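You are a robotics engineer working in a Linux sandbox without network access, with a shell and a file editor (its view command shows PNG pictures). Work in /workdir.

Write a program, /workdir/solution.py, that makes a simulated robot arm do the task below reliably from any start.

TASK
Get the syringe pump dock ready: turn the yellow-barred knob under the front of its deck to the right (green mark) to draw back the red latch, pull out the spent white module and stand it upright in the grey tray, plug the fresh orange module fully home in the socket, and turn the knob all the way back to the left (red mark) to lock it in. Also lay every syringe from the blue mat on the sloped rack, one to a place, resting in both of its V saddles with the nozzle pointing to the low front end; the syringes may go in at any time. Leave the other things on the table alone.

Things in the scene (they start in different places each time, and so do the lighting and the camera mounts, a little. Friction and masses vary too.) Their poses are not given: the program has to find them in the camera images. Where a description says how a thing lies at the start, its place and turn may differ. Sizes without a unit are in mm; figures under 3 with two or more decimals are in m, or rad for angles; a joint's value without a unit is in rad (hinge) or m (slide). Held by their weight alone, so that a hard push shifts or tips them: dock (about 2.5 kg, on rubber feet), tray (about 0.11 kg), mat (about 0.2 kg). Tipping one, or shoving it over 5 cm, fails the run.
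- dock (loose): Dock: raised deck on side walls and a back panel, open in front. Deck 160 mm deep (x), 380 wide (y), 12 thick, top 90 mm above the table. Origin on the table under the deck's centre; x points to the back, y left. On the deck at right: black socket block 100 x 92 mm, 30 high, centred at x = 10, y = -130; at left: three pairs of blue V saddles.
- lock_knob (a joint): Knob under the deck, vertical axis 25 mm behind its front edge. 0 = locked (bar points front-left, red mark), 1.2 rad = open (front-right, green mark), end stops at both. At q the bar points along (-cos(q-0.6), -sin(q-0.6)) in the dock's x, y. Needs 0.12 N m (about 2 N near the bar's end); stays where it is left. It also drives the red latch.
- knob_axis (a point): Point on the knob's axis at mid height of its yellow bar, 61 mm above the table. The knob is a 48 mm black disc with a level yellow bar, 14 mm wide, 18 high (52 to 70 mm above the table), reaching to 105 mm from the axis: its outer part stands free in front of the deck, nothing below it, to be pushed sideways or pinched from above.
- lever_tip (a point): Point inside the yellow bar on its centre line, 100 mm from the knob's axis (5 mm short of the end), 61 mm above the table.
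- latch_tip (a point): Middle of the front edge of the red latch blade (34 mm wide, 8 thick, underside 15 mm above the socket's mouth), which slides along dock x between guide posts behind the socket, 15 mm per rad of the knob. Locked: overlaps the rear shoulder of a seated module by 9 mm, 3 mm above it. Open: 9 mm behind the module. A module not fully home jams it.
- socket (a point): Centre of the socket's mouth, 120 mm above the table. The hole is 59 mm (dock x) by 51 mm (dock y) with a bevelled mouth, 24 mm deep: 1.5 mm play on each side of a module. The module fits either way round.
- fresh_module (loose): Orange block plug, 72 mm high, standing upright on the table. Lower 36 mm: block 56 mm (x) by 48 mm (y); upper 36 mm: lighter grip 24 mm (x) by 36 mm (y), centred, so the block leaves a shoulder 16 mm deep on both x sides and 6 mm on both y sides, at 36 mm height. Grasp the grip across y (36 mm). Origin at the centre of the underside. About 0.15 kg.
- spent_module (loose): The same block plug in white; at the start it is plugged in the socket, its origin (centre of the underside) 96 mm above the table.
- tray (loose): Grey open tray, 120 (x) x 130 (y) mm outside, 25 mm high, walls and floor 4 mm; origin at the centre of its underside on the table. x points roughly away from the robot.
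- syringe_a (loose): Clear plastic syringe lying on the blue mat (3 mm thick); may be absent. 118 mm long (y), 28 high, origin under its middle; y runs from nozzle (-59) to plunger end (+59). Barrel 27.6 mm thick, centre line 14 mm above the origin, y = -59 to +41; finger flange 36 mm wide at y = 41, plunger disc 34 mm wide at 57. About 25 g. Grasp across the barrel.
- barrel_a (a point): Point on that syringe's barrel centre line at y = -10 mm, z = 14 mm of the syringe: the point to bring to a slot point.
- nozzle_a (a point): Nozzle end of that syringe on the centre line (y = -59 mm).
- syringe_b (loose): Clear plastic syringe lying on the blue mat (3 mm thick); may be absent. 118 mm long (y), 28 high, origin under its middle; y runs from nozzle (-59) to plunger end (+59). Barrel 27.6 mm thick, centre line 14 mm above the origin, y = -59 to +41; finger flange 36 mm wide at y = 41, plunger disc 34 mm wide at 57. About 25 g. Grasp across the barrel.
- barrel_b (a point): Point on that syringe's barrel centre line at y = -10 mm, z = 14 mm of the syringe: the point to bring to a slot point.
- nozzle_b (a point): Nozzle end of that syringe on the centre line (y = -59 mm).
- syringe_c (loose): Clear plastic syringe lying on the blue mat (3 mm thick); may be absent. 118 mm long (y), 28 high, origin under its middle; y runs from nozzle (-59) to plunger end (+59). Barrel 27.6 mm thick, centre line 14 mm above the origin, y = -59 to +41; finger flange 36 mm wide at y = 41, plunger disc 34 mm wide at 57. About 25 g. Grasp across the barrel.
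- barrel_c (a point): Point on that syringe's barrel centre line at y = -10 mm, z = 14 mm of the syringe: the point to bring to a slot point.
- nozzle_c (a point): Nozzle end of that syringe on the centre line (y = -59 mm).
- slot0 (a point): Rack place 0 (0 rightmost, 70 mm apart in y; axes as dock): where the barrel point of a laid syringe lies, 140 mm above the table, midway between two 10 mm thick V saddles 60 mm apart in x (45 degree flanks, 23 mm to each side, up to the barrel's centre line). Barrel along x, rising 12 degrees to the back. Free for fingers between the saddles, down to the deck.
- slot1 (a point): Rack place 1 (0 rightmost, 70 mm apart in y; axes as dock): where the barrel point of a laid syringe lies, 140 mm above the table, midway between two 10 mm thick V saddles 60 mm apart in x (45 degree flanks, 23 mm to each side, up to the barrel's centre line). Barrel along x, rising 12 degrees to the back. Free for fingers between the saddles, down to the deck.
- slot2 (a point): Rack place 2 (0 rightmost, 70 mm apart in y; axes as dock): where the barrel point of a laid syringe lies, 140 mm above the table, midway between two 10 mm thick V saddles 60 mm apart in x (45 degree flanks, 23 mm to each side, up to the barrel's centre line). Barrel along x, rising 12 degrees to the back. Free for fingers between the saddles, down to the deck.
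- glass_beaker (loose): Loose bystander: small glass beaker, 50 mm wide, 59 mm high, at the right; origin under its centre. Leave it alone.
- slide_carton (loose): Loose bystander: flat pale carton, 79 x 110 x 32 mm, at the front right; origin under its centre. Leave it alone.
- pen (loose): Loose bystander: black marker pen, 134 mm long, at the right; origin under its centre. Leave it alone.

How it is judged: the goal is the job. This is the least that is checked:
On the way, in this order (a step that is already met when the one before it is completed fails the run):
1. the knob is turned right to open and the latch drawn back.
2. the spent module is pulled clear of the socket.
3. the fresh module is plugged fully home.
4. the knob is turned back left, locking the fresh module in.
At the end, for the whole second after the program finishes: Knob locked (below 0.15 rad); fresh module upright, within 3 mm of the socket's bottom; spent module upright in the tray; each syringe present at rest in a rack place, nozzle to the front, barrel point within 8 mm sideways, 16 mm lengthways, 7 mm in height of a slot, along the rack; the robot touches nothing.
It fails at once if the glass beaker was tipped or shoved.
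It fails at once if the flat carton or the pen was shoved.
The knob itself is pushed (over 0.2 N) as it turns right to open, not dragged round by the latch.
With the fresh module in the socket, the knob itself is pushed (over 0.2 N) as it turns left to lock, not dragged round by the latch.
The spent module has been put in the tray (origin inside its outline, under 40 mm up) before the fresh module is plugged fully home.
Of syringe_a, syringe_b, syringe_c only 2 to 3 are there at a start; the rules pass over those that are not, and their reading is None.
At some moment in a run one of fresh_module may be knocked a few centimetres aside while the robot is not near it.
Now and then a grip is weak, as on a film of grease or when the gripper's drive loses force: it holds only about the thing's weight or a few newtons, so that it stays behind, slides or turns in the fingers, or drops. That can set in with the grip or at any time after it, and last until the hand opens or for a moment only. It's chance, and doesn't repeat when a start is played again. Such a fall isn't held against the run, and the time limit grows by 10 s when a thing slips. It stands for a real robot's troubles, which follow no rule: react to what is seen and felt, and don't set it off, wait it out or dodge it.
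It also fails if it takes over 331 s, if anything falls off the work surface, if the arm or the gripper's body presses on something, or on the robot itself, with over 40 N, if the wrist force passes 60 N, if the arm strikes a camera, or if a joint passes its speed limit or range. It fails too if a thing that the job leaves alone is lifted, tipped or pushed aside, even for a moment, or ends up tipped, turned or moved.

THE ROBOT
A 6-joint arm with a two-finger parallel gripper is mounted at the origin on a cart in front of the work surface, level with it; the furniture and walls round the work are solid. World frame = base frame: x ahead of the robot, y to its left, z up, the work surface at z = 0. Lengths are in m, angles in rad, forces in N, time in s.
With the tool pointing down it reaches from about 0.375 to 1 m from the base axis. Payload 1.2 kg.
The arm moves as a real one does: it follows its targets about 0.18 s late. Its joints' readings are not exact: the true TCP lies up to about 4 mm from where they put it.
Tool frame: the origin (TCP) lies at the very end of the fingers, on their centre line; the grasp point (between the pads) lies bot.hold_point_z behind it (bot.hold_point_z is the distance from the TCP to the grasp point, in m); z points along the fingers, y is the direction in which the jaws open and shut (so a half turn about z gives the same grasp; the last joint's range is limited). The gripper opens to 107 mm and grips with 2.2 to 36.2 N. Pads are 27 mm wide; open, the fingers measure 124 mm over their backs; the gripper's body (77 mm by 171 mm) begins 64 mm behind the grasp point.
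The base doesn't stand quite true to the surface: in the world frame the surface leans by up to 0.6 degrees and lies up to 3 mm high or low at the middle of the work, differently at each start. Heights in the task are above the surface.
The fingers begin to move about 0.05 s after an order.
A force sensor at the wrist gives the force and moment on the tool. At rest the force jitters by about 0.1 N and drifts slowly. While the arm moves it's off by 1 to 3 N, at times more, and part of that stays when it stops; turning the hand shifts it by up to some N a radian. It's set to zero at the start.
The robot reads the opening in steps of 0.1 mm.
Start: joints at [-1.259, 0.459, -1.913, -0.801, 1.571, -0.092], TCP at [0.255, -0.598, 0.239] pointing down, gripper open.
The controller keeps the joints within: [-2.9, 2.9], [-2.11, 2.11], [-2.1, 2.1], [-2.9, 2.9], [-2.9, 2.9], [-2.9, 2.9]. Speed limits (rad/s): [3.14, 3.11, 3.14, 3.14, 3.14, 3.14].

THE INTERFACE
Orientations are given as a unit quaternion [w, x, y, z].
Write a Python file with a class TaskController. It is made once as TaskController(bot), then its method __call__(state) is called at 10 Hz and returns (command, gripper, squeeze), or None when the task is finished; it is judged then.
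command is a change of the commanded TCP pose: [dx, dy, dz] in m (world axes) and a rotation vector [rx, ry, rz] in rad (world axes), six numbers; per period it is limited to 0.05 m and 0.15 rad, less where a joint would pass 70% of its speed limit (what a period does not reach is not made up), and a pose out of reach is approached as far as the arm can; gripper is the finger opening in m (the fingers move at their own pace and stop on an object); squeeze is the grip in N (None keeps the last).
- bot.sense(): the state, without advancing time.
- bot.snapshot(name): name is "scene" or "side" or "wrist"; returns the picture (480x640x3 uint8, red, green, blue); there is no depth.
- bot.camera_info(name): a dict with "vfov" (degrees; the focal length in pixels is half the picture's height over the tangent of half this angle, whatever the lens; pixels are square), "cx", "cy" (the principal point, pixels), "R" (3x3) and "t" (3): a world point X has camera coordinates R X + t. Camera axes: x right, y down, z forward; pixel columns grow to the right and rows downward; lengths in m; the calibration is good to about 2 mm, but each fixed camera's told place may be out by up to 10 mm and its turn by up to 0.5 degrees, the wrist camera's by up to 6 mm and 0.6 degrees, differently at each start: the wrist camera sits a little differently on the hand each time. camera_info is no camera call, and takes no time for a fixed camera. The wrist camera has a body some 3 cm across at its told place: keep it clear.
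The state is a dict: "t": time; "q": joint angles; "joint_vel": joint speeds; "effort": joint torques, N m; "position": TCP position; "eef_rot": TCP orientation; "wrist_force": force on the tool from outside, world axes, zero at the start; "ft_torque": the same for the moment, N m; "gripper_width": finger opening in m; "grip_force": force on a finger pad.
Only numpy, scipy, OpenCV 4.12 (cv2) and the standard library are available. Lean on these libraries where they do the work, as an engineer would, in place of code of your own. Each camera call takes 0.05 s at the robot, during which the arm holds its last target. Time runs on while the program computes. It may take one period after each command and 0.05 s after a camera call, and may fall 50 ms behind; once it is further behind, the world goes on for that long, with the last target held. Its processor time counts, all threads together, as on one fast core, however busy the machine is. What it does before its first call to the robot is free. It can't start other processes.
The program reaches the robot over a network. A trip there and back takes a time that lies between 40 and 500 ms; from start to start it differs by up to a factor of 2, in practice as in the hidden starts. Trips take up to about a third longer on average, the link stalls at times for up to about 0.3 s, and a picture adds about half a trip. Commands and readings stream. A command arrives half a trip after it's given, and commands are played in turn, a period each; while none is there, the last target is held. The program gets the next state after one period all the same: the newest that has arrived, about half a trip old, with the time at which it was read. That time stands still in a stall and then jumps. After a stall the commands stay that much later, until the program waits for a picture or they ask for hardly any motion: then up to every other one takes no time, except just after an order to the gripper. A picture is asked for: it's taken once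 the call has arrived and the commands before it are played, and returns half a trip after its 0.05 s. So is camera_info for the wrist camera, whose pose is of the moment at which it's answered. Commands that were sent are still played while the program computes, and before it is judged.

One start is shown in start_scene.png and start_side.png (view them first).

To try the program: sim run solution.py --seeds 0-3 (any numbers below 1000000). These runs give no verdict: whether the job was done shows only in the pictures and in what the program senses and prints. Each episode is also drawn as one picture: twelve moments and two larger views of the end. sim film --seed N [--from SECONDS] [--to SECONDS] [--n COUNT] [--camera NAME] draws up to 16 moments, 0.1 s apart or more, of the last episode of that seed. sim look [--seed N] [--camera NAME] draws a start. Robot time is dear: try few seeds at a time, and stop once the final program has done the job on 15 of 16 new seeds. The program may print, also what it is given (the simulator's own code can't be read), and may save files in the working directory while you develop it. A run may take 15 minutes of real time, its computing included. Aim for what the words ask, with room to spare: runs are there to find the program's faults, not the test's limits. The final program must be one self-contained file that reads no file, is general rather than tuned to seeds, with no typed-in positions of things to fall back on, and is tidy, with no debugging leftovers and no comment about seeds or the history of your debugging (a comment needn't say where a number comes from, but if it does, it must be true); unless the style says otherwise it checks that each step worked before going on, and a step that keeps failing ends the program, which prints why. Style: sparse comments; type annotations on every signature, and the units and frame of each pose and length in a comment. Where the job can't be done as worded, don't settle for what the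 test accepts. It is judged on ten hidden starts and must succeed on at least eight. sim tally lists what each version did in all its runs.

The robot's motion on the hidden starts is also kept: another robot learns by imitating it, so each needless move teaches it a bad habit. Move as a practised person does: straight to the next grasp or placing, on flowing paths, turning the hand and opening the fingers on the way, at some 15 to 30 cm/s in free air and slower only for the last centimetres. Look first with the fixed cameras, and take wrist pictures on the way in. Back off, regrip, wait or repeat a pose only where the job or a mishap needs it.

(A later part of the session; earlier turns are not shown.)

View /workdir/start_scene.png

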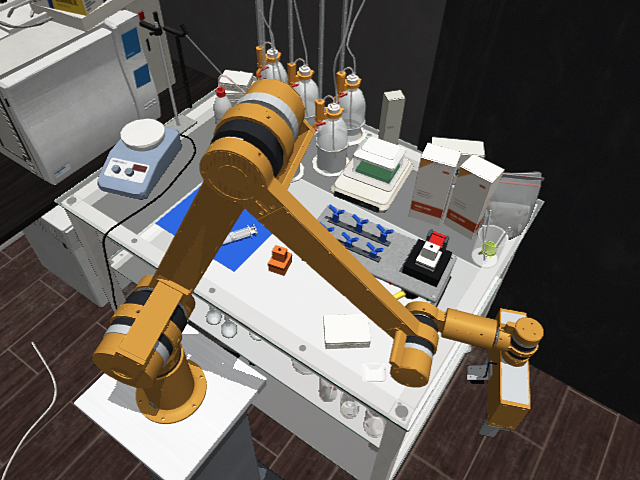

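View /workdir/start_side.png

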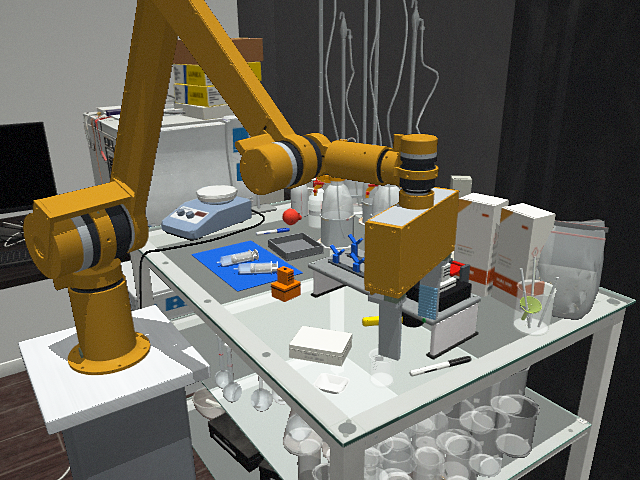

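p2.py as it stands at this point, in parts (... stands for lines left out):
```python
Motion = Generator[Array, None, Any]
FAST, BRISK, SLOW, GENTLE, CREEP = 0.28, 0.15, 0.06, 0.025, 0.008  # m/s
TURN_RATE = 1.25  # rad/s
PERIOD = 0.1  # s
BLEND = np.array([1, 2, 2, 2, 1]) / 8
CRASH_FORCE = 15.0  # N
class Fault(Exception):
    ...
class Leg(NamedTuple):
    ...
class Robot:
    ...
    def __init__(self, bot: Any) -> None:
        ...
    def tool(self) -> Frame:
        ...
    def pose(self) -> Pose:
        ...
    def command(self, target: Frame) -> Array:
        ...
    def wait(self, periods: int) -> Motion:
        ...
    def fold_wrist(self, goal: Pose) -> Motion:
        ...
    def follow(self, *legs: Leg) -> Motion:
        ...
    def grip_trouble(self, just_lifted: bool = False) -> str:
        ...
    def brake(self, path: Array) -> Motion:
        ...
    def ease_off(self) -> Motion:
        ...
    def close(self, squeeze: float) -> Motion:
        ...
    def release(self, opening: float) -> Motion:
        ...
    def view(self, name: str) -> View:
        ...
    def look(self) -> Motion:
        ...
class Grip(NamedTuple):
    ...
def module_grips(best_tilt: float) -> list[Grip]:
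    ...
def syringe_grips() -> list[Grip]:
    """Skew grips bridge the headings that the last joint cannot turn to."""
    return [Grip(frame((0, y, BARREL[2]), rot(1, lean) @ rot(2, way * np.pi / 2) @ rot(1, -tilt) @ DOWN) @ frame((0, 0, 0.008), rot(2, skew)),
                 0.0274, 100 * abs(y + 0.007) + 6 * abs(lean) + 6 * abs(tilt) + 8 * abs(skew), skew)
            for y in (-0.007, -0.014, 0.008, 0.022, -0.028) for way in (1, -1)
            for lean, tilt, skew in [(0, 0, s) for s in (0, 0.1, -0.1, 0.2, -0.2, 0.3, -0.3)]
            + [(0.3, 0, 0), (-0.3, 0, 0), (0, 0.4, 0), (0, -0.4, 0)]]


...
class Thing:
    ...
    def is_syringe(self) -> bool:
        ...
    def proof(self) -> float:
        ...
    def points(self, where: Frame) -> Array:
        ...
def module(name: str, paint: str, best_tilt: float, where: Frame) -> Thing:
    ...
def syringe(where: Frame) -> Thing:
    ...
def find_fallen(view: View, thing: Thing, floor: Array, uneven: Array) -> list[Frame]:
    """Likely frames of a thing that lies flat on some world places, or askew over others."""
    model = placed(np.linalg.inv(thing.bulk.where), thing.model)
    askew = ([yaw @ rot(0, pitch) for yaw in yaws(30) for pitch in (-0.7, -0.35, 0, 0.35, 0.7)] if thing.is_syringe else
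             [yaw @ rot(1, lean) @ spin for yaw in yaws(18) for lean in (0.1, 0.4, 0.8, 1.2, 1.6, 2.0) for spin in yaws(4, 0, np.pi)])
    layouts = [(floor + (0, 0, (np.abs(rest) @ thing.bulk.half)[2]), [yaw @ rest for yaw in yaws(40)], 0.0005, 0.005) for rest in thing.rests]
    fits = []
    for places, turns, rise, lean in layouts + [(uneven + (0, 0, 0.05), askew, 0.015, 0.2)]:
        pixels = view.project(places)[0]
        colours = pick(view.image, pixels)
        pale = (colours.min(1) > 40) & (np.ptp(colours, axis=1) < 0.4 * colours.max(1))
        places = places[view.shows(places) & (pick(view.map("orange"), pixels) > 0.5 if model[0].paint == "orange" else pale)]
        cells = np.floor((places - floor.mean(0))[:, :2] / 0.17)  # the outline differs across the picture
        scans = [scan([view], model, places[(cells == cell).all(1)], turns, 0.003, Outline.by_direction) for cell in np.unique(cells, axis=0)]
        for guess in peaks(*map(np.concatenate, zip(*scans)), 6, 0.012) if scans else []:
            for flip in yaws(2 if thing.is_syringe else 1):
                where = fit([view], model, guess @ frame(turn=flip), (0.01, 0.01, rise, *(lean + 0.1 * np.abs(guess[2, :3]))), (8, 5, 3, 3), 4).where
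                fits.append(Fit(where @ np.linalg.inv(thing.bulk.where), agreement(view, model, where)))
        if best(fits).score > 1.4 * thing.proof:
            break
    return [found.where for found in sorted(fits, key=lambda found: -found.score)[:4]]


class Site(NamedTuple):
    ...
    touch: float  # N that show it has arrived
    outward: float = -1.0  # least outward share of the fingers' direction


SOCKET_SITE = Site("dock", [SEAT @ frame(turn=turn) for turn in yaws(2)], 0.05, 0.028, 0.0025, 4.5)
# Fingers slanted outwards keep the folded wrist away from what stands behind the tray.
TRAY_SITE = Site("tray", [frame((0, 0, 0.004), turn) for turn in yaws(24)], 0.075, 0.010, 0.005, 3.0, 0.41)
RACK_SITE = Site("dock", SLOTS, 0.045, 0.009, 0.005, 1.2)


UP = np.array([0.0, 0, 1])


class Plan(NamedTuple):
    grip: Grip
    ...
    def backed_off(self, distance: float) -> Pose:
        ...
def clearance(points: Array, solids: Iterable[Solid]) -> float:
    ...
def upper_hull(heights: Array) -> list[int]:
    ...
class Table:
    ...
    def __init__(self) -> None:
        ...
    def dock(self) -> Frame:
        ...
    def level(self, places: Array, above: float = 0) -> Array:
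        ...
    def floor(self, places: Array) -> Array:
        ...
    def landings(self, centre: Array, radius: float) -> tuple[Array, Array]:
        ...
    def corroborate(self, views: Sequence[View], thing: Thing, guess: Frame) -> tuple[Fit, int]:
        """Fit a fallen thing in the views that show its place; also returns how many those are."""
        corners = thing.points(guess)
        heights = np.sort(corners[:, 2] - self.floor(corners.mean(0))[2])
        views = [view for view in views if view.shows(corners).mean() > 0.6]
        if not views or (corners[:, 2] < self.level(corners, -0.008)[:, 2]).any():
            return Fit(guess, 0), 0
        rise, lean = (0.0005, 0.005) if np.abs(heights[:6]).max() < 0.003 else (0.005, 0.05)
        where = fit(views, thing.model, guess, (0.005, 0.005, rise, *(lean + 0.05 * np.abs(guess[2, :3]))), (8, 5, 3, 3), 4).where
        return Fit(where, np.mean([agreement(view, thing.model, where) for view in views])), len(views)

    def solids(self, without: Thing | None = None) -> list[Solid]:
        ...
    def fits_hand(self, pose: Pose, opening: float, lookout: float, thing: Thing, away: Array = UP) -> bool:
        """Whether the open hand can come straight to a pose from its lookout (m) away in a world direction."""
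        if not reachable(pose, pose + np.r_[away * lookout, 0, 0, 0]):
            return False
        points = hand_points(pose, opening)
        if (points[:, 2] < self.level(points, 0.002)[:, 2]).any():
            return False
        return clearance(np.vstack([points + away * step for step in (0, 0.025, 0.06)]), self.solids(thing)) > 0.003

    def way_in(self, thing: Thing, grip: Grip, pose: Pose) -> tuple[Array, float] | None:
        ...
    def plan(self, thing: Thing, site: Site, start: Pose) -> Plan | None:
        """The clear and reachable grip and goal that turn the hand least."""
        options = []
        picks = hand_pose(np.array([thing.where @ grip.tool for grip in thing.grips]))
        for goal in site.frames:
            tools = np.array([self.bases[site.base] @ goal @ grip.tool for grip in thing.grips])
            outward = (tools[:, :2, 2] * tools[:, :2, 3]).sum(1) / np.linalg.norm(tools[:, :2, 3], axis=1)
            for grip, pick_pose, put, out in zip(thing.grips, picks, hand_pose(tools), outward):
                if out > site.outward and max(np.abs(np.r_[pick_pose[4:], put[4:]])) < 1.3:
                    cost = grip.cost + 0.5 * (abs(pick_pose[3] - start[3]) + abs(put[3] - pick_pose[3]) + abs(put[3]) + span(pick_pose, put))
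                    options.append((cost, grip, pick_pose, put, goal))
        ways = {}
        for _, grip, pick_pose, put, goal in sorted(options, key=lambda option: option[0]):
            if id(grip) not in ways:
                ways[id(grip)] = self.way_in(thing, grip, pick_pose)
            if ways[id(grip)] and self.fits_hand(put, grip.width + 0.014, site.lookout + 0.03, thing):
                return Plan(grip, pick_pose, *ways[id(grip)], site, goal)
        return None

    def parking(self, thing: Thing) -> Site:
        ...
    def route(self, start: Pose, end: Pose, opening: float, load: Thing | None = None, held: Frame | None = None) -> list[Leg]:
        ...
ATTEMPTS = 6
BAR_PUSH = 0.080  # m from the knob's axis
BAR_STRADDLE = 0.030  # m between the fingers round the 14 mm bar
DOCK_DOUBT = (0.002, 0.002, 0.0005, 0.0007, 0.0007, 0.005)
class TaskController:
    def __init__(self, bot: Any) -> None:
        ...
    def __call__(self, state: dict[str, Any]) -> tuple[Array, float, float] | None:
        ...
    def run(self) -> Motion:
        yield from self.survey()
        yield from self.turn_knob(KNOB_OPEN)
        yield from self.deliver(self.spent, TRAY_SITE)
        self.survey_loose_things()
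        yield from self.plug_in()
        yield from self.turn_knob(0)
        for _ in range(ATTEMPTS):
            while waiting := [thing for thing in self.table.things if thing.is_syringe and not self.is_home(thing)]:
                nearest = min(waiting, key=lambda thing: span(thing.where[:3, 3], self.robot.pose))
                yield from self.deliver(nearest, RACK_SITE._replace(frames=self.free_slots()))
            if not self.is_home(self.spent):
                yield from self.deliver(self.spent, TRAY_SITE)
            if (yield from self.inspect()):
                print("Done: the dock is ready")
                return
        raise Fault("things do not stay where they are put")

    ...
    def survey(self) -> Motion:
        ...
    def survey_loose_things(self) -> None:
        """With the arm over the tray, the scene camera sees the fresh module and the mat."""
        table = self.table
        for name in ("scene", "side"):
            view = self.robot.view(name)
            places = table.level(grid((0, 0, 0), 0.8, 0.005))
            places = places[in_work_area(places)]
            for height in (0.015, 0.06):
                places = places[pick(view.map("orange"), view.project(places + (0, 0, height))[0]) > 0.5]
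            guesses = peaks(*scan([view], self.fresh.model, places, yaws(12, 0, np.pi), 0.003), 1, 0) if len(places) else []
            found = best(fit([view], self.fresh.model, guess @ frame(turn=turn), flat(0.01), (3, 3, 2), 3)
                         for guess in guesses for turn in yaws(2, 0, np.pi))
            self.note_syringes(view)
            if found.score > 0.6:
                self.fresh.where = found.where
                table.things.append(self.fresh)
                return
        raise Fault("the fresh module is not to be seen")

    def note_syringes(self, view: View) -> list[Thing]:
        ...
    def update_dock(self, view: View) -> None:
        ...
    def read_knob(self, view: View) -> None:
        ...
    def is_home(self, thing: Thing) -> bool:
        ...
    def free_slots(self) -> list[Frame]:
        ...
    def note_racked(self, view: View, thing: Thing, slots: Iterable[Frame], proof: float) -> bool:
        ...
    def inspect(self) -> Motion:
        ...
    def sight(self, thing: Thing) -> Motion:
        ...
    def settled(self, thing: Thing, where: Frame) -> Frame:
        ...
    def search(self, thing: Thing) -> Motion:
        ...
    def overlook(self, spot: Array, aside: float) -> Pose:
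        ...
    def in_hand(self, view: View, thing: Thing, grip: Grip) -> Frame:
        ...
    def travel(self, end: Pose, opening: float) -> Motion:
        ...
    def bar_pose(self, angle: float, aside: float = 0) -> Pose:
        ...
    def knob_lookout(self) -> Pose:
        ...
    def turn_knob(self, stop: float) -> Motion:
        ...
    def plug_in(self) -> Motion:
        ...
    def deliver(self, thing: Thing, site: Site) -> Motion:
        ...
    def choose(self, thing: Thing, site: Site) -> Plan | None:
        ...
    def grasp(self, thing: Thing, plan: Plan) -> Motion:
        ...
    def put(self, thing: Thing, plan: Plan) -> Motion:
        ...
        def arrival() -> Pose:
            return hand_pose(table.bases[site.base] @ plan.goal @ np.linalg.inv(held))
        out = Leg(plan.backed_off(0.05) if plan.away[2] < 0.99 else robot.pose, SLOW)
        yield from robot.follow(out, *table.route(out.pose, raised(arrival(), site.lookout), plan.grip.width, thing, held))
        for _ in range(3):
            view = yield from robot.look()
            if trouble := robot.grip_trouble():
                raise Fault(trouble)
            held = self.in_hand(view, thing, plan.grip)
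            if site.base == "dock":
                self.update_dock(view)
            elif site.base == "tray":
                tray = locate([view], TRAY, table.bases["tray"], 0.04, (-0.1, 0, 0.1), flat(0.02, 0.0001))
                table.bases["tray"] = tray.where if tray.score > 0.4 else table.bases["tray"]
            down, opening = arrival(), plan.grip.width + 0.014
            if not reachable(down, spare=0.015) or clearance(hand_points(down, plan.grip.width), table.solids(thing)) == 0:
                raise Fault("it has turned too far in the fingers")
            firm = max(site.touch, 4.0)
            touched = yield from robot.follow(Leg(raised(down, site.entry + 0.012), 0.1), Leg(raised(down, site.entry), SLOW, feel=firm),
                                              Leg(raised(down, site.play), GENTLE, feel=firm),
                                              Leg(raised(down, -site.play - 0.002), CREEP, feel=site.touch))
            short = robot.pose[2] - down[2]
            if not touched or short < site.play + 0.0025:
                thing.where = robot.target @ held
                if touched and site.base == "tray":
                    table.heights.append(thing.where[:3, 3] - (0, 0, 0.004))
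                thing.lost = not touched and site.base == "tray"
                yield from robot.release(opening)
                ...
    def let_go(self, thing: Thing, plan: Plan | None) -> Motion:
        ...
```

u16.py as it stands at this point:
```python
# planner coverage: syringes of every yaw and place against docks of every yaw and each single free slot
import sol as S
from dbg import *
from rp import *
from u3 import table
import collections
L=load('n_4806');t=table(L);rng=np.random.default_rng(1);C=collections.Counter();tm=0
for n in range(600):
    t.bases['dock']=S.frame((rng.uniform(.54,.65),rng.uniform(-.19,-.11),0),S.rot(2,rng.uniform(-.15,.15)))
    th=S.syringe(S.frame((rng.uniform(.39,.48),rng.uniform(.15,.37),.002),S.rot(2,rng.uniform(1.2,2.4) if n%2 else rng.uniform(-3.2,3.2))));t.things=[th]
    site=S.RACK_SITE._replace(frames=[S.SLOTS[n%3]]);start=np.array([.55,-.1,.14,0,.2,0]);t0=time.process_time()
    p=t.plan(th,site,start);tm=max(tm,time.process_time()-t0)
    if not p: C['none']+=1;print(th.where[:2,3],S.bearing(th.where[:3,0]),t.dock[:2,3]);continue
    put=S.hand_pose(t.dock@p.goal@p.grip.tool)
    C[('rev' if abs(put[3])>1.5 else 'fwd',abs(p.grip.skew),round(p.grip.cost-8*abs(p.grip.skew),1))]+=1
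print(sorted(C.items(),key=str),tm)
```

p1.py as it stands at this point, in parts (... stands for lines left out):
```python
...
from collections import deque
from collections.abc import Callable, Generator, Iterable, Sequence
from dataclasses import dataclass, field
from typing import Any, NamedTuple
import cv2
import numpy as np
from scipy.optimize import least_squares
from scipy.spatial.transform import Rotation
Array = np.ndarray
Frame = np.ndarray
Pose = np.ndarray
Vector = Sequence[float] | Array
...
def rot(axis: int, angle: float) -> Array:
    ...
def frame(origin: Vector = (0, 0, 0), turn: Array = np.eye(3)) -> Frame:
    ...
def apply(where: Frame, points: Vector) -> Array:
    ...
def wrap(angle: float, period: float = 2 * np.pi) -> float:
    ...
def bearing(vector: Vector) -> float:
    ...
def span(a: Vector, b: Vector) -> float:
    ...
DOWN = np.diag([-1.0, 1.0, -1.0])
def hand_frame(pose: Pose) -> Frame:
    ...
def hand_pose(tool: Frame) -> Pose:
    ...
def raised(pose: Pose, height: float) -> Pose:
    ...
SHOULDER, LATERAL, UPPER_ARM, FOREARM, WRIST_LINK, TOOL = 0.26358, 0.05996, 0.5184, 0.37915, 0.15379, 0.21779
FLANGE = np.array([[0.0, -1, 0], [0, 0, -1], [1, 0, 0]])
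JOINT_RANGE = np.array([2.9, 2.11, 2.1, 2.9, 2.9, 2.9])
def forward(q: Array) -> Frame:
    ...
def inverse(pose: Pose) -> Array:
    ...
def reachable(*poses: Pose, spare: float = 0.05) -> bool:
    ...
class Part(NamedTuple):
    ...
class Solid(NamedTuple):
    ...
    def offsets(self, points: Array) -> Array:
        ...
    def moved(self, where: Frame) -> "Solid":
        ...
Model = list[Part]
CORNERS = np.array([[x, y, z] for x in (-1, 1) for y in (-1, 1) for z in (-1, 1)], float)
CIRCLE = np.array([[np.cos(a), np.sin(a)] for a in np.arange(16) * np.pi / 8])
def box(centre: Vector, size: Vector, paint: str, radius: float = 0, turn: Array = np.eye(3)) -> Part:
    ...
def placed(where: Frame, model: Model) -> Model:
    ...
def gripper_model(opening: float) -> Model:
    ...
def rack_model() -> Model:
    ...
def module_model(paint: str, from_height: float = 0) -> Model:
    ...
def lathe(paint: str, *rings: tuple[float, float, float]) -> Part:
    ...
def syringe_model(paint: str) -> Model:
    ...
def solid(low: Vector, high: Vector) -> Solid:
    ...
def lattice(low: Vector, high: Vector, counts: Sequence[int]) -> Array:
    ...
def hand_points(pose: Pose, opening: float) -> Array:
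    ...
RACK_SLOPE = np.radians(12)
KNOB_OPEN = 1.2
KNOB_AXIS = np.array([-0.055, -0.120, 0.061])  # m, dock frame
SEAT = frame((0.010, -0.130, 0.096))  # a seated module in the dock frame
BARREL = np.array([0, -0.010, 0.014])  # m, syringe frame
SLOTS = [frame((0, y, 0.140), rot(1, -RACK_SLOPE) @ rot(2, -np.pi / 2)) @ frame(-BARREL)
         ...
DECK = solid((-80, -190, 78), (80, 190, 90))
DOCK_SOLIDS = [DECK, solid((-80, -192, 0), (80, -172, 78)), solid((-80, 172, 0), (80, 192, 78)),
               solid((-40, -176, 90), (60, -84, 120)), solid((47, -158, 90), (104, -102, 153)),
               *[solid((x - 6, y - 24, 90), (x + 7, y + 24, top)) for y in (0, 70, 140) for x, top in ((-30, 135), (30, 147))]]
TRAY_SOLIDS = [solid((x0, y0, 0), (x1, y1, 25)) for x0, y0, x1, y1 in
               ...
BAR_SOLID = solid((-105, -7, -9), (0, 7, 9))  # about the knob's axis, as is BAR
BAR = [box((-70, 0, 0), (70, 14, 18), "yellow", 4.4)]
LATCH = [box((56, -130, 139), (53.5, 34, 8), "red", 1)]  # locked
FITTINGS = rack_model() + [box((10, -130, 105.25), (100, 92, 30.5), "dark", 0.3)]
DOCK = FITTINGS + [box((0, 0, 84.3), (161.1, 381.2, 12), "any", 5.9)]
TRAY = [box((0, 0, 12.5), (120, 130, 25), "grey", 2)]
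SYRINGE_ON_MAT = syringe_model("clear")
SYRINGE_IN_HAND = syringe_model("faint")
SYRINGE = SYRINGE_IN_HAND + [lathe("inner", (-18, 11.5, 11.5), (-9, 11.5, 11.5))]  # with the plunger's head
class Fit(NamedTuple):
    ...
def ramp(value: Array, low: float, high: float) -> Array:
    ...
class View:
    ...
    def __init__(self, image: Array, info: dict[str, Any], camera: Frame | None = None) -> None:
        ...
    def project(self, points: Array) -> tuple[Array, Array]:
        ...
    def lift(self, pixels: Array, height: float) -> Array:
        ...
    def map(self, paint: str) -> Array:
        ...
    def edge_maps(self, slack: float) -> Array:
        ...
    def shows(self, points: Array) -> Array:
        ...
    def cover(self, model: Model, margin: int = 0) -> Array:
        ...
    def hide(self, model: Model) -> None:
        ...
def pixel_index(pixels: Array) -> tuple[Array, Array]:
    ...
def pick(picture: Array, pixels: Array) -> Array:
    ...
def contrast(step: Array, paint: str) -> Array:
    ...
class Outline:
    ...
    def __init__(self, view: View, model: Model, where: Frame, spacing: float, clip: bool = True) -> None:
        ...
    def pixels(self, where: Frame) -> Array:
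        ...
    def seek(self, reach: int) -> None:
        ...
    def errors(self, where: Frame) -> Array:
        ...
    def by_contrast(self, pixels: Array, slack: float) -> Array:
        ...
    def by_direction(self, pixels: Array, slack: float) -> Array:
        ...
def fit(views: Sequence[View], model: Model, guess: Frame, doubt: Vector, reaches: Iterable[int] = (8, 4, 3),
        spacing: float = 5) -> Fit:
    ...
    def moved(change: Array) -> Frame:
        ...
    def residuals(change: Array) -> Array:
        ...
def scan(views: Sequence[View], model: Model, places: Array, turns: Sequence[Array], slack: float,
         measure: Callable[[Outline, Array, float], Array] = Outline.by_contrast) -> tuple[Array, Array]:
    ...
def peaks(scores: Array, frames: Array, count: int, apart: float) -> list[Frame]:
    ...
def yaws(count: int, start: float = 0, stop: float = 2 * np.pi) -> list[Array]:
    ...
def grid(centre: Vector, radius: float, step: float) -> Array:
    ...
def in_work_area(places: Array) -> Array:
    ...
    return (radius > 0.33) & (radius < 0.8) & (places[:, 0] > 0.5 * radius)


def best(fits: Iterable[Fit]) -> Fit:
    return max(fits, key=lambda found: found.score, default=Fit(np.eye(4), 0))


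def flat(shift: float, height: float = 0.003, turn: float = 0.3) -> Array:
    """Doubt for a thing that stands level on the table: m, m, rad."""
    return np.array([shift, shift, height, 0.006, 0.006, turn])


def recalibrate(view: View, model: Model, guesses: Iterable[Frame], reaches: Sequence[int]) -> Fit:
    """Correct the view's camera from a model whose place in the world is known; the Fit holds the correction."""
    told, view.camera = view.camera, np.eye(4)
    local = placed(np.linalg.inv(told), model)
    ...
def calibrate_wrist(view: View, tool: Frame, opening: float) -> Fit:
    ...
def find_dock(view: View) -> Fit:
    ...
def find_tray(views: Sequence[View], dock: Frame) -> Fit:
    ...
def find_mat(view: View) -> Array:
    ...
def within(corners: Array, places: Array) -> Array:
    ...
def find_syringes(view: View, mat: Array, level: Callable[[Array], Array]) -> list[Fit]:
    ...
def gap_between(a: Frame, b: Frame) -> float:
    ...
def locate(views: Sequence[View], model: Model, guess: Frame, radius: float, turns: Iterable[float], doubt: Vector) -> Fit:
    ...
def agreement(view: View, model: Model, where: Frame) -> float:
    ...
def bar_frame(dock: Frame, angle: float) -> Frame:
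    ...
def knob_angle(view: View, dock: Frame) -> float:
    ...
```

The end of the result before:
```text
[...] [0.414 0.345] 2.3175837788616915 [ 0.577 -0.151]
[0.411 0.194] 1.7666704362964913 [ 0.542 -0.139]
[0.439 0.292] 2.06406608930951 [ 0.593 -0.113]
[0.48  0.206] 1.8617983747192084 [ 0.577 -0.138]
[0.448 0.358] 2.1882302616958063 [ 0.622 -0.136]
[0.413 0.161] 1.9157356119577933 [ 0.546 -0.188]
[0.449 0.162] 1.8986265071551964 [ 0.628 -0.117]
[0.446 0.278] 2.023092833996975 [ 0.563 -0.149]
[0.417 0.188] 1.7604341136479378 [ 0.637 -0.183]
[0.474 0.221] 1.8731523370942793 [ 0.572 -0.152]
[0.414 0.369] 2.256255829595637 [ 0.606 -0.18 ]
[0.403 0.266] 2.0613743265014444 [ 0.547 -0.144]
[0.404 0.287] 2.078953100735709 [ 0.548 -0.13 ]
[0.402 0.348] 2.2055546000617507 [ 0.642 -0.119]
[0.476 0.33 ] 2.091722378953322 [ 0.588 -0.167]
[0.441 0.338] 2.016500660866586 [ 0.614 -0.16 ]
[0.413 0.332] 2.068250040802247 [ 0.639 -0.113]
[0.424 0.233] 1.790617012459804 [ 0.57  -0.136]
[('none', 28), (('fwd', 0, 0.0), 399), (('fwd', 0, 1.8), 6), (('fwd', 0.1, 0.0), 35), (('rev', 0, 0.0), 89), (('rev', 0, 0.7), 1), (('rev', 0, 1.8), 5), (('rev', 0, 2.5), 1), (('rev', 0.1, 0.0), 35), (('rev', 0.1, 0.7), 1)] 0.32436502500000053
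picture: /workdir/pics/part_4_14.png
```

```bash
cd /workdir && python3 - <<'E'
def sub(s,a,b):
    assert s.count(a)==1,(s.count(a),a)
    return s.replace(a,b)
s=open('p2.py').read()
s=sub(s,"100 * abs(y + 0.007)","100 * abs(y + 0.008)")
s=sub(s,"for y in (-0.007, -0.014, 0.008, 0.022, -0.028)","for y in (-0.008, -0.0105, 0.008, 0.022, -0.028)")
s=sub(s,"(0, 0.1, -0.1, 0.2, -0.2, 0.3, -0.3)","(0, 0.1, -0.1, 0.2, -0.2)")
s=sub(s,"@ frame((0, 0, 0.008), rot(2, skew)),","@ frame((0, 0, 0.008 - 0.012 * abs(lean + tilt)), rot(2, skew)),")
s=sub(s,'''RACK_SITE = Site("dock", SLOTS, 0.045, 0.009, 0.005, 1.2)
''','''

def rack_site(slots: Iterable[Frame]) -> Site:
    """A syringe may lie rolled about its barrel, which lets the hand lean to stay within its last joint's range."""
    rolls = [frame(BARREL, rot(1, roll)) @ frame(-BARREL) for roll in (0, 0.25, -0.25, 0.45, -0.45)]
    return Site("dock", [slot @ roll for slot in slots for roll in rolls], 0.045, 0.009, 0.005, 1.2)
''')
s=sub(s,"RACK_SITE._replace(frames=self.free_slots())","rack_site(self.free_slots())")
s=sub(s,"+ span(pick_pose, put))","+ span(pick_pose, put)) + 3 * abs(put[5])")
s=sub(s,"(points[:, 2] < self.level(points, 0.002)[:, 2]).any()","(points[:, 2] < self.floor(points)[:, 2] + 0.002).any()")
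open('p2.py','w').write(s)
E
cat p1.py p2.py > sol.py; sed -i 's/S.RACK_SITE._replace(frames=\[S.SLOTS\[n%3\]\])/S.rack_site([S.SLOTS[n%3]])/; s/,1))\]+=1/,1),round(abs(put[5]),1).item())]+=1/; s/,.002),S.rot/,0),S.rot/; s/;t.things=\[th\]/;th.where[:3,3]=t.floor(th.where[:3,3]);t.things=[th]/' u16.py; python3 u16.py; python3 u9.py | head -14
```

View /workdir/pics/part_4_14.png

```text
[(('fwd', 0, 0.0, 0.0), 400), (('fwd', 0.1, 0.0, 0.0), 34), (('fwd', 0.2, 0.2, 0.0), 18), (('rev', 0, 0.0, 0.0), 89), (('rev', 0, 0.0, 0.2), 36), (('rev', 0, 0.0, 0.4), 11), (('rev', 0.1, 0.0, 0.0), 1), (('rev', 0.1, 0.2, 0.4), 11)] 0.13209544300000076
f_5005 upright, by distance from deck edge
0.0 ............ ............ ............ 
0.01 ............ ............ ............ 
0.02 t.....xx.... t.....x..... t.....x..... 
0.03 yttxxxxxxxtt yttxxxxxxxtt yttxxxxxxxtt 
0.04 yyyyyyxyyyyy yyyyyyxxyyyy yyyyyxxyyyyy 
0.05 yyyyyyyyyyyy yyyyyyyyyyyy yyyyyyyyyyyy 
0.06 yyyyyyyyyyyy yyyyyyyyyyyy yyyyyyyyyyyy 
0.08 yyyyyyyyyyyy yyyyyyyyyyyy yyyyyyyyyyyy 
lying 0.3629703649999989
fresh PPPPPyyyyyyyPPPP 0.4
fresh .PPPPPPP.xxxxxxx 0.4
spent PPPPPPyyyyyyyyPP 0.4
spent xxPPPPPPPPxxxxxx 0.4
```

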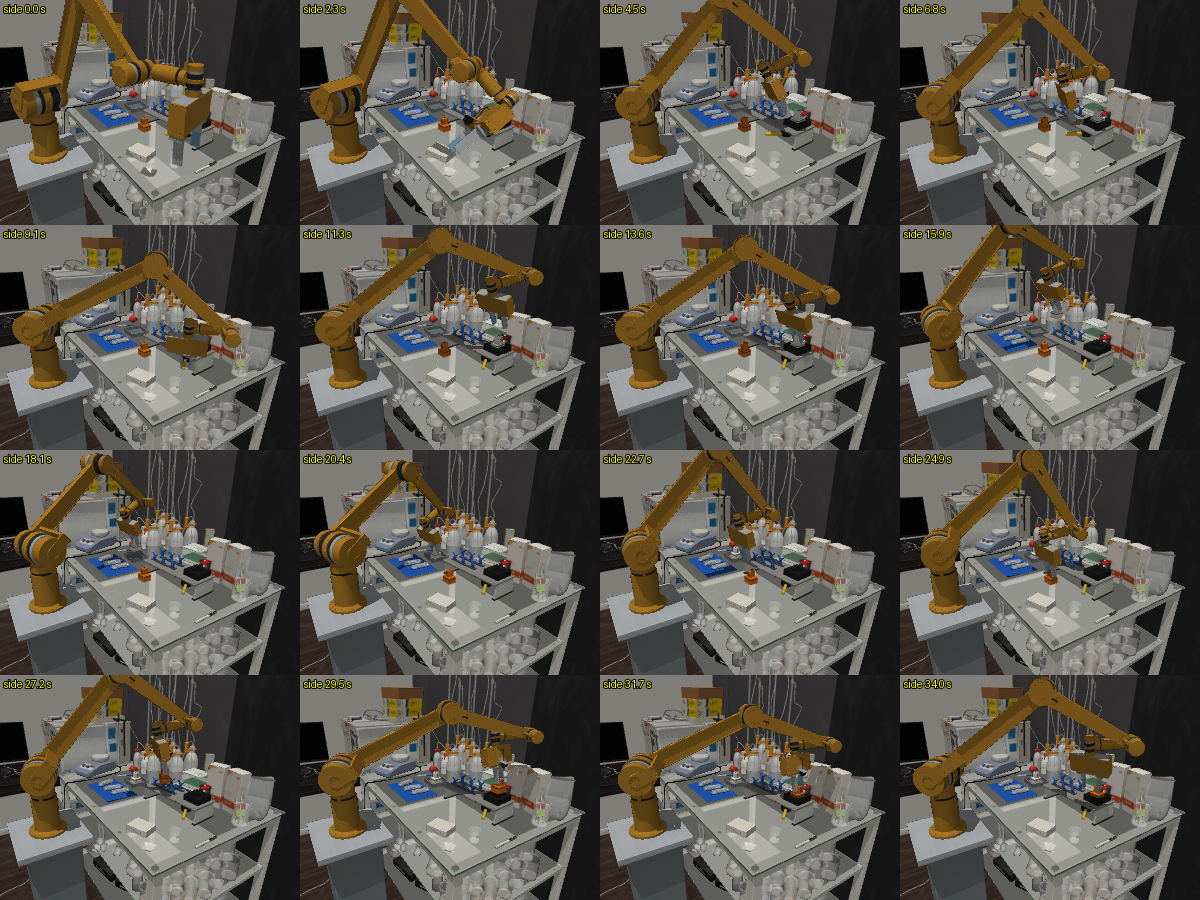

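```bash
cd /workdir && python3 - <<'E'
def sub(s,a,b):
    assert s.count(a)==1,(s.count(a),a)
    return s.replace(a,b)
s=open('p1.py').read()
s=sub(s,'''def flat(shift: float, height: float = 0.003, turn: float = 0.3) -> Array:
    """Doubt for a thing that stands level on the table: m, m, rad."""
    return np.array([shift, shift, height, 0.006, 0.006, turn])
''','''def spread(shift: float, height: float = 0.003, turn: float = 0.3, lean: float = 0.006, guess: Frame = np.eye(4)) -> Array:
    """Doubt for a thing that rests on a surface: shift and height in m, turn about the vertical and lean in rad."""
    return np.r_[shift, shift, height, np.maximum(lean, turn * np.abs(guess[2, :3]))]
''')
s=s.replace("flat(","spread(")
open('p1.py','w').write(s)
s=open('p2.py').read()
s=s.replace("flat(","spread(")
s=sub(s,"(0.01, 0.01, rise, *(lean + 0.1 * np.abs(guess[2, :3])))","spread(0.01, rise, 0.1, lean, guess)")
s=sub(s,"(0.005, 0.005, rise, *(lean + 0.05 * np.abs(guess[2, :3])))","spread(0.005, rise, 0.05, lean, guess)")
s=sub(s,"np.arange(12) * np.pi / 12, spread(0.01))","np.arange(12) * np.pi / 12, spread(0.01, guess=thing.where))")
s=sub(s,"(points[:, 2] < self.floor(points)[:, 2] + 0.002).any()","(points[:, 2] < self.level(points, 0.002 + 0.003 * (within(self.mat, points) > 0))[:, 2]).any()")
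s=sub(s,'''                thing.where = robot.target @ held
                if touched and site.base == "tray":
                    table.heights.append(thing.where[:3, 3] - (0, 0, 0.004))
                thing.lost = not touched and site.base == "tray"
''','''                thing.where, thing.lost = table.bases[site.base] @ plan.goal, site.base == "tray" and not touched
                if site.base == "tray" and touched:
                    table.heights.append((robot.target @ held)[:3, 3] - (0, 0, 0.004))
''')
s=sub(s,'''                self.fresh.where = found.where
                table.things.append(self.fresh)
                return
        raise Fault("the fresh module is not to be seen")
''','''                break
        self.fresh.where, self.fresh.lost = (found.where, False) if found.score > 0.6 else (table.dock @ frame((-0.15, 0.07, 0)), True)
        table.things.append(self.fresh)
''')
open('p2.py','w').write(s)
E
sed -n '/^# -* things, grips/,$p' p2.py | head -330
```

```text
# ---------------------------------------------------------------- things, grips and places

class Grip(NamedTuple):
    """The tool in the thing's frame, the width between the pads (m), how unwelcome the grip is, and
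    the angle (rad) between the pads and the thing's sides, part of which is lost as they close."""
    tool: Frame
    width: float
    cost: float
    skew: float = 0.0


def module_grips(best_tilt: float) -> list[Grip]:
    """On the grip, deep or shallow; or else on the block, which only serves to shift a module that lies."""
    holds = [(0.0415 + 0.013 * np.sin(tilt) + shallow, tilt, (0.036, 0.024), 250 * shallow)
             for tilt in (0, 0.25, 0.45, 0.8, 1.0, 1.2, 1.57) for shallow in (0, 0.01)]
    holds += [(0.018, tilt, (0.048, 0.056), 4) for tilt in (1.17, 1.57, 1.97)]
    return [Grip(frame(turn=rot(2, quarter * np.pi / 2)) @ frame((0.008 * np.sin(way * tilt), 0, height), rot(1, -way * tilt) @ DOWN),
                 widths[quarter % 2], cost + 1.5 * (quarter % 2) + 3 * abs(way * tilt - best_tilt))
            for height, tilt, widths, cost in holds for quarter in range(4) for way in (1, -1)]


def syringe_grips() -> list[Grip]:
    """Skew grips bridge the headings that the last joint cannot turn to."""
    return [Grip(frame((0, y, BARREL[2]), rot(1, lean) @ rot(2, way * np.pi / 2) @ rot(1, -tilt) @ DOWN) @ frame((0, 0, 0.008 - 0.012 * abs(lean + tilt)), rot(2, skew)),
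                 0.0274, 100 * abs(y + 0.008) + 6 * abs(lean) + 6 * abs(tilt) + 8 * abs(skew), skew)
            for y in (-0.008, -0.0105, 0.008, 0.022, -0.028) for way in (1, -1)
            for lean, tilt, skew in [(0, 0, s) for s in (0, 0.1, -0.1, 0.2, -0.2)]
            + [(0.3, 0, 0), (-0.3, 0, 0), (0, 0.4, 0), (0, -0.4, 0)]]


@dataclass(eq=False)
class Thing:
    """Something to be moved, and where it is believed to be."""
    name: str
    model: Model
    bulk: Solid  # in its own frame
    rests: list[Array]  # the ways it can lie on a level surface
    grips: list[Grip]
    squeeze: float  # N
    lookout: float  # m above its grasp for the wrist picture
    where: Frame
    lost: bool = False  # then `where` only says where to search
    handled: bool = False
    sightings: list[View] = field(default_factory=list)  # wrist views of it since it fell
    ruled_out: list[Array] = field(default_factory=list)  # world places at which it was wrongly seen

    @property
    def is_syringe(self) -> bool:
        return self.name == "syringe"

    @property
    def proof(self) -> float:
        """The agreement with a picture's edges that clutter rarely reaches."""
        return 0.3 if self.is_syringe else 0.43

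    def points(self, where: Frame) -> Array:
        return apply(where @ self.bulk.where, lattice(-self.bulk.half * 1000, self.bulk.half * 1000, (3, 5, 2)))


def module(name: str, paint: str, best_tilt: float, where: Frame) -> Thing:
    return Thing(name, module_model(paint), solid((-28, -24, 0), (28, 24, 72)),
                 [np.eye(3), rot(1, np.pi / 2), rot(0, np.pi / 2)], module_grips(best_tilt), 22, 0.075, where)


def syringe(where: Frame) -> Thing:
    return Thing("syringe", SYRINGE, solid((-15, -59, 0), (15, 59, 28)), [np.eye(3)], syringe_grips(), 12, 0.1, where)


def find_fallen(view: View, thing: Thing, floor: Array, uneven: Array) -> list[Frame]:
    """Likely frames of a thing that lies flat on some world places, or askew over others."""
    model = placed(np.linalg.inv(thing.bulk.where), thing.model)
    askew = ([yaw @ rot(0, pitch) for yaw in yaws(30) for pitch in (-0.7, -0.35, 0, 0.35, 0.7)] if thing.is_syringe else
             [yaw @ rot(1, lean) @ spin for yaw in yaws(18) for lean in (0.1, 0.4, 0.8, 1.2, 1.6, 2.0) for spin in yaws(4, 0, np.pi)])
    layouts = [(floor + (0, 0, (np.abs(rest) @ thing.bulk.half)[2]), [yaw @ rest for yaw in yaws(40)], 0.0005, 0.005) for rest in thing.rests]
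    fits = []
    for places, turns, rise, lean in layouts + [(uneven + (0, 0, 0.05), askew, 0.015, 0.2)]:
        pixels = view.project(places)[0]
        colours = pick(view.image, pixels)
        pale = (colours.min(1) > 40) & (np.ptp(colours, axis=1) < 0.4 * colours.max(1))
        places = places[view.shows(places) & (pick(view.map("orange"), pixels) > 0.5 if model[0].paint == "orange" else pale)]
        cells = np.floor((places - floor.mean(0))[:, :2] / 0.17)  # the outline differs across the picture
        scans = [scan([view], model, places[(cells == cell).all(1)], turns, 0.003, Outline.by_direction) for cell in np.unique(cells, axis=0)]
        for guess in peaks(*map(np.concatenate, zip(*scans)), 6, 0.012) if scans else []:
            for flip in yaws(2 if thing.is_syringe else 1):
                where = fit([view], model, guess @ frame(turn=flip), spread(0.01, rise, 0.1, lean, guess), (8, 5, 3, 3), 4).where
                fits.append(Fit(where @ np.linalg.inv(thing.bulk.where), agreement(view, model, where)))
        if best(fits).score > 1.4 * thing.proof:
            break
    return [found.where for found in sorted(fits, key=lambda found: -found.score)[:4]]


class Site(NamedTuple):
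    """Where a thing is to be put."""
    base: str  # "dock", "tray" or "world"
    frames: list[Frame]  # the thing's possible frames on the base
    lookout: float  # m above it for the wrist picture
    entry: float  # m above it at which the thing may first touch
    play: float  # m by which its height may be out
    touch: float  # N that show it has arrived
    outward: float = -1.0  # least outward share of the fingers' direction


SOCKET_SITE = Site("dock", [SEAT @ frame(turn=turn) for turn in yaws(2)], 0.05, 0.028, 0.0025, 4.5)
# Fingers slanted outwards keep the folded wrist away from what stands behind the tray.
TRAY_SITE = Site("tray", [frame((0, 0, 0.004), turn) for turn in yaws(24)], 0.075, 0.010, 0.005, 3.0, 0.41)


def rack_site(slots: Iterable[Frame]) -> Site:
    """A syringe may lie rolled about its barrel, which lets the hand lean to stay within its last joint's range."""
    rolls = [frame(BARREL, rot(1, roll)) @ frame(-BARREL) for roll in (0, 0.25, -0.25, 0.45, -0.45)]
    return Site("dock", [slot @ roll for slot in slots for roll in rolls], 0.045, 0.009, 0.005, 1.2)


UP = np.array([0.0, 0, 1])


class Plan(NamedTuple):
    grip: Grip
    pick: Pose
    away: Array  # world direction in which the hand backs off the pick
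    opening: float  # m
    site: Site
    goal: Frame  # on the site's base

    def backed_off(self, distance: float) -> Pose:
        return self.pick + np.r_[self.away * distance, 0, 0, 0]


def clearance(points: Array, solids: Iterable[Solid]) -> float:
    """Least distance of world points from the solids, m."""
    return min(float(np.linalg.norm(np.maximum(item.offsets(points), 0), axis=1).min()) for item in solids)


def upper_hull(heights: Array) -> list[int]:
    """Indices of the corners of a string pulled taut over evenly spaced heights."""
    corners = [0]
    while corners[-1] < len(heights) - 1:
        slopes = (heights[corners[-1] + 1:] - heights[corners[-1]]) / np.arange(1, len(heights) - corners[-1])
        corners.append(corners[-1] + len(slopes) - int(np.argmax(slopes[::-1])))
    return corners


class Table:
    """What is known to be on the table, and the ways past it."""

    def __init__(self) -> None:
        self.bases = {"world": np.eye(4)}
        self.knob = 0.0
        self.mat = np.zeros((4, 2))  # world corners
        self.things: list[Thing] = []
        self.heights: list[Array] = []  # world points measured on the surface

    @property
    def dock(self) -> Frame:
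        return self.bases["dock"]

    def level(self, places: Array, above: float = 0) -> Array:
        """World places moved to a height (m) above the table's surface."""
        known = np.array(self.heights)
        middle = known.mean(0)
        slope = np.linalg.lstsq(np.vstack([(known - middle)[:, :2], 0.12 * np.eye(2)]), np.r_[known[:, 2] - middle[2], 0, 0])[0]
        return np.concatenate([places[..., :2], ((places[..., :2] - middle[:2]) @ slope + middle[2] + above)[..., None]], -1)

    def floor(self, places: Array) -> Array:
        """World places moved onto whatever level surface lies there."""
        on_deck = (DECK.moved(self.dock).offsets(places)[..., :2] < 0).all(-1)
        in_tray = (np.abs(apply(np.linalg.inv(self.bases["tray"]), places)[..., :2]) < 0.06).all(-1)
        return self.level(places, np.select([on_deck, in_tray, within(self.mat, places) > 0], [0.09, 0.004, 0.003]))

    def landings(self, centre: Array, radius: float) -> tuple[Array, Array]:
        """World places within a radius (m) that a thing may have fallen on, and those on which it may lie askew."""
        places = grid(centre, radius, 0.005)
        places = self.floor(places[in_work_area(places) & (places[:, 0] > 0.3) & (places[:, 0] < self.dock[0, 3] + 0.14)])
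        in_tray = np.linalg.norm((places - self.bases["tray"][:3, 3])[:, :2], axis=1) < 0.1
        return places, places[in_tray | (DECK.moved(self.dock).offsets(places)[:, :2] < 0.02).all(1)]

    def corroborate(self, views: Sequence[View], thing: Thing, guess: Frame) -> tuple[Fit, int]:
        """Fit a fallen thing in the views that show its place; also returns how many those are."""
        corners = thing.points(guess)
        heights = np.sort(corners[:, 2] - self.floor(corners.mean(0))[2])
        views = [view for view in views if view.shows(corners).mean() > 0.6]
        if not views or (corners[:, 2] < self.level(corners, -0.008)[:, 2]).any():
            return Fit(guess, 0), 0
        rise, lean = (0.0005, 0.005) if np.abs(heights[:6]).max() < 0.003 else (0.005, 0.05)
        where = fit(views, thing.model, guess, spread(0.005, rise, 0.05, lean, guess), (8, 5, 3, 3), 4).where
        return Fit(where, np.mean([agreement(view, thing.model, where) for view in views])), len(views)

    def solids(self, without: Thing | None = None) -> list[Solid]:
        return ([item.moved(self.dock) for item in DOCK_SOLIDS] + [BAR_SOLID.moved(bar_frame(self.dock, self.knob))]
                + [item.moved(self.bases["tray"]) for item in TRAY_SOLIDS]
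                + [thing.bulk.moved(thing.where) for thing in self.things if thing is not without and not thing.lost])

    def fits_hand(self, pose: Pose, opening: float, lookout: float, thing: Thing, away: Array = UP) -> bool:
        """Whether the open hand can come straight to a pose from its lookout (m) away in a world direction."""
        if not reachable(pose, pose + np.r_[away * lookout, 0, 0, 0]):
            return False
        points = hand_points(pose, opening)
        if (points[:, 2] < self.level(points, 0.002 + 0.003 * (within(self.mat, points) > 0))[:, 2]).any():
            return False
        return clearance(np.vstack([points + away * step for step in (0, 0.025, 0.06)]), self.solids(thing)) > 0.003

    def way_in(self, thing: Thing, grip: Grip, pose: Pose) -> tuple[Array, float] | None:
        """A direction to come from, as near straight down as may be, and the finger opening (m) to come with."""
        jaws, fingers = hand_frame(pose)[:3, 1:3].T
        upright = UP - jaws * jaws[2]
        corners = apply(thing.where, np.vstack([part.points for part in thing.model[:2]]))
        for away in (upright / np.linalg.norm(upright), -fingers):
            if clearance(np.vstack([corners + away * step for step in np.arange(1, 9) / 100]), [DECK.moved(self.dock)]) > 0.001:
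                for spare in (0.018, 0.010):
                    opening = grip.width + spare + 0.025 * abs(grip.skew)
                    if self.fits_hand(pose, opening, thing.lookout, thing, away):
                        return away, opening
        return None

    def plan(self, thing: Thing, site: Site, start: Pose) -> Plan | None:
        """The clear and reachable grip and goal that turn the hand least."""
        options = []
        picks = hand_pose(np.array([thing.where @ grip.tool for grip in thing.grips]))
        for goal in site.frames:
            tools = np.array([self.bases[site.base] @ goal @ grip.tool for grip in thing.grips])
            outward = (tools[:, :2, 2] * tools[:, :2, 3]).sum(1) / np.linalg.norm(tools[:, :2, 3], axis=1)
            for grip, pick_pose, put, out in zip(thing.grips, picks, hand_pose(tools), outward):
                if out > site.outward and max(np.abs(np.r_[pick_pose[4:], put[4:]])) < 1.3:
                    cost = grip.cost + 0.5 * (abs(pick_pose[3] - start[3]) + abs(put[3] - pick_pose[3]) + abs(put[3]) + span(pick_pose, put)) + 3 * abs(put[5])
                    options.append((cost, grip, pick_pose, put, goal))
        ways = {}
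        for _, grip, pick_pose, put, goal in sorted(options, key=lambda option: option[0]):
            if id(grip) not in ways:
                ways[id(grip)] = self.way_in(thing, grip, pick_pose)
            if ways[id(grip)] and self.fits_hand(put, grip.width + 0.014, site.lookout + 0.03, thing):
                return Plan(grip, pick_pose, *ways[id(grip)], site, goal)
        return None

    def parking(self, thing: Thing) -> Site:
        """The freest spot near the mat, to put a thing down on and take it up in a better grip."""
        places = self.floor(grid(np.r_[self.mat.mean(0), 0], 0.25, 0.02))
        places = places[in_work_area(places) & (places[:, 0] > self.mat[:, 0].min() + 0.07) & (places[:, 0] < self.mat[:, 0].max() - 0.04)
                        & (np.abs(within(self.mat, places)) > 0.045) & (places[:, 1] < self.mat[:, 1].max())]
        spot = max(places, key=lambda place: clearance(place + [(0, 0, 0.02), (0, 0, 0.08)], self.solids(thing)))
        turns = [rest @ rot(2, spin) for rest in thing.rests for spin in (0, np.pi)]
        frames = [frame(spot + (0, 0, (np.abs(turn) @ thing.bulk.half)[2]), rot(2, bearing(spot) + yaw) @ turn)
                  @ np.linalg.inv(thing.bulk.where) for turn in turns for yaw in np.arange(8) * np.pi / 4]
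        return Site("world", [where for where in frames if where[:2, 2] @ spot[:2] < 0.01], 0.06, 0.012, 0.006, 2.0)

    def route(self, start: Pose, end: Pose, opening: float, load: Thing | None = None, held: Frame | None = None) -> list[Leg]:
        """Straight up out of reach of things, then a straight line in plan, arched over what is in the way."""
        solids = self.solids(load)
        tops = [apply(item.where, CORNERS * item.half)[:, 2].max() for item in solids]
        poses = np.linspace(start, end, int(max(span(start, end) / 0.015, np.abs(end - start)[3:].max() / 0.15)) + 2)
        heights = np.zeros(len(poses))
        for index, pose in enumerate(poses):
            points = hand_points(pose, opening)
            if load:
                points = np.vstack([points, load.points(hand_frame(pose) @ held)])
            ground = np.full(len(points), 0.06 if min(span(pose, start), span(pose, end)) > 0.04 else 0.0)
            for item, top in zip(solids, tops):
                below = (item.offsets(np.c_[points[:, :2], np.full(len(points), item.where[2, 3])]) < 0.012).all(1)
                ground[below] = np.maximum(ground[below], top)
            heights[index] = pose[2] + (ground - points[:, 2]).max() + (0.027 if load else 0.02)
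        heights[[0, -1]] = np.maximum(heights[[0, -1]], (start[2], end[2]))
        poses[:, 2] = heights
        legs = [Leg(poses[index]) for index in upper_hull(heights)]
        rise = heights[0] - start[2]
        legs[:1] = [Leg(raised(start, min(rise, 0.02)), SLOW if load else BRISK), Leg(poses[0], 0.2)]
        if load and rise > 0.06:
            legs.insert(2, Leg(poses[0] + (legs[2].pose - poses[0]) * min(1, 0.015 / (span(legs[2].pose, start) + 1e-6)), 0.1))
        return legs + [Leg(end, BRISK)]


# ---------------------------------------------------------------- the job

ATTEMPTS = 6
BAR_PUSH = 0.080  # m from the knob's axis
BAR_STRADDLE = 0.030  # m between the fingers round the 14 mm bar
DOCK_DOUBT = (0.002, 0.002, 0.0005, 0.0007, 0.0007, 0.005)


class TaskController:
    def __init__(self, bot: Any) -> None:
        self.robot, self.table = Robot(bot), Table()
        self.spent = module("spent module", "faint", 0.45, np.eye(4))
        self.fresh = module("fresh module", "orange", 0.25, np.eye(4))
        self.script = self.run()

    def __call__(self, state: dict[str, Any]) -> tuple[Array, float, float] | None:
        self.robot.state = state
        try:
            return next(self.script), self.robot.opening, self.robot.squeeze
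        except StopIteration:
            return None
        except Fault as fault:
            print(f"Stopped: {fault}")
            return None

    def run(self) -> Motion:
        yield from self.survey()
        yield from self.turn_knob(KNOB_OPEN)
        yield from self.deliver(self.spent, TRAY_SITE)
        self.survey_loose_things()
        yield from self.plug_in()
        yield from self.turn_knob(0)
        for _ in range(ATTEMPTS):
            while waiting := [thing for thing in self.table.things if thing.is_syringe and not self.is_home(thing)]:
                nearest = min(waiting, key=lambda thing: span(thing.where[:3, 3], self.robot.pose))
                yield from self.deliver(nearest, rack_site(self.free_slots()))
            if not self.is_home(self.spent):
                yield from self.deliver(self.spent, TRAY_SITE)
            if (yield from self.inspect()):
                print("Done: the dock is ready")
                return
        raise Fault("things do not stay where they are put")

    # -- looking

    def survey(self) -> Motion:
        """Find the dock, swing over to its knob, and correct all three cameras."""
        robot, table = self.robot, self.table
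        scene = robot.view("scene")
        wrist = View(robot.bot.snapshot("wrist"), robot.lenses["wrist"], robot.target @ robot.mounts["wrist"])
        mount, dock = calibrate_wrist(wrist, robot.target, robot.opening), find_dock(scene)
        if mount.score < 0.4 or dock.score < 0.3:
            raise Fault("the cameras do not show the dock and the fingers")
        robot.mounts["wrist"] = robot.mounts["wrist"] @ mount.where
        table.bases["dock"], robot.opening = dock.where, 0.06
        yield from robot.fold_wrist(self.knob_lookout())
        view = yield from robot.look()
        if robot.state["q"][4] > 0:
            raise Fault("the wrist did not fold")
        side = robot.view("side")
        dock = locate([view], DOCK, table.dock, 0.03, [0], (0.02, 0.02, 0.004, 0.004, 0.004, 0.05))
```

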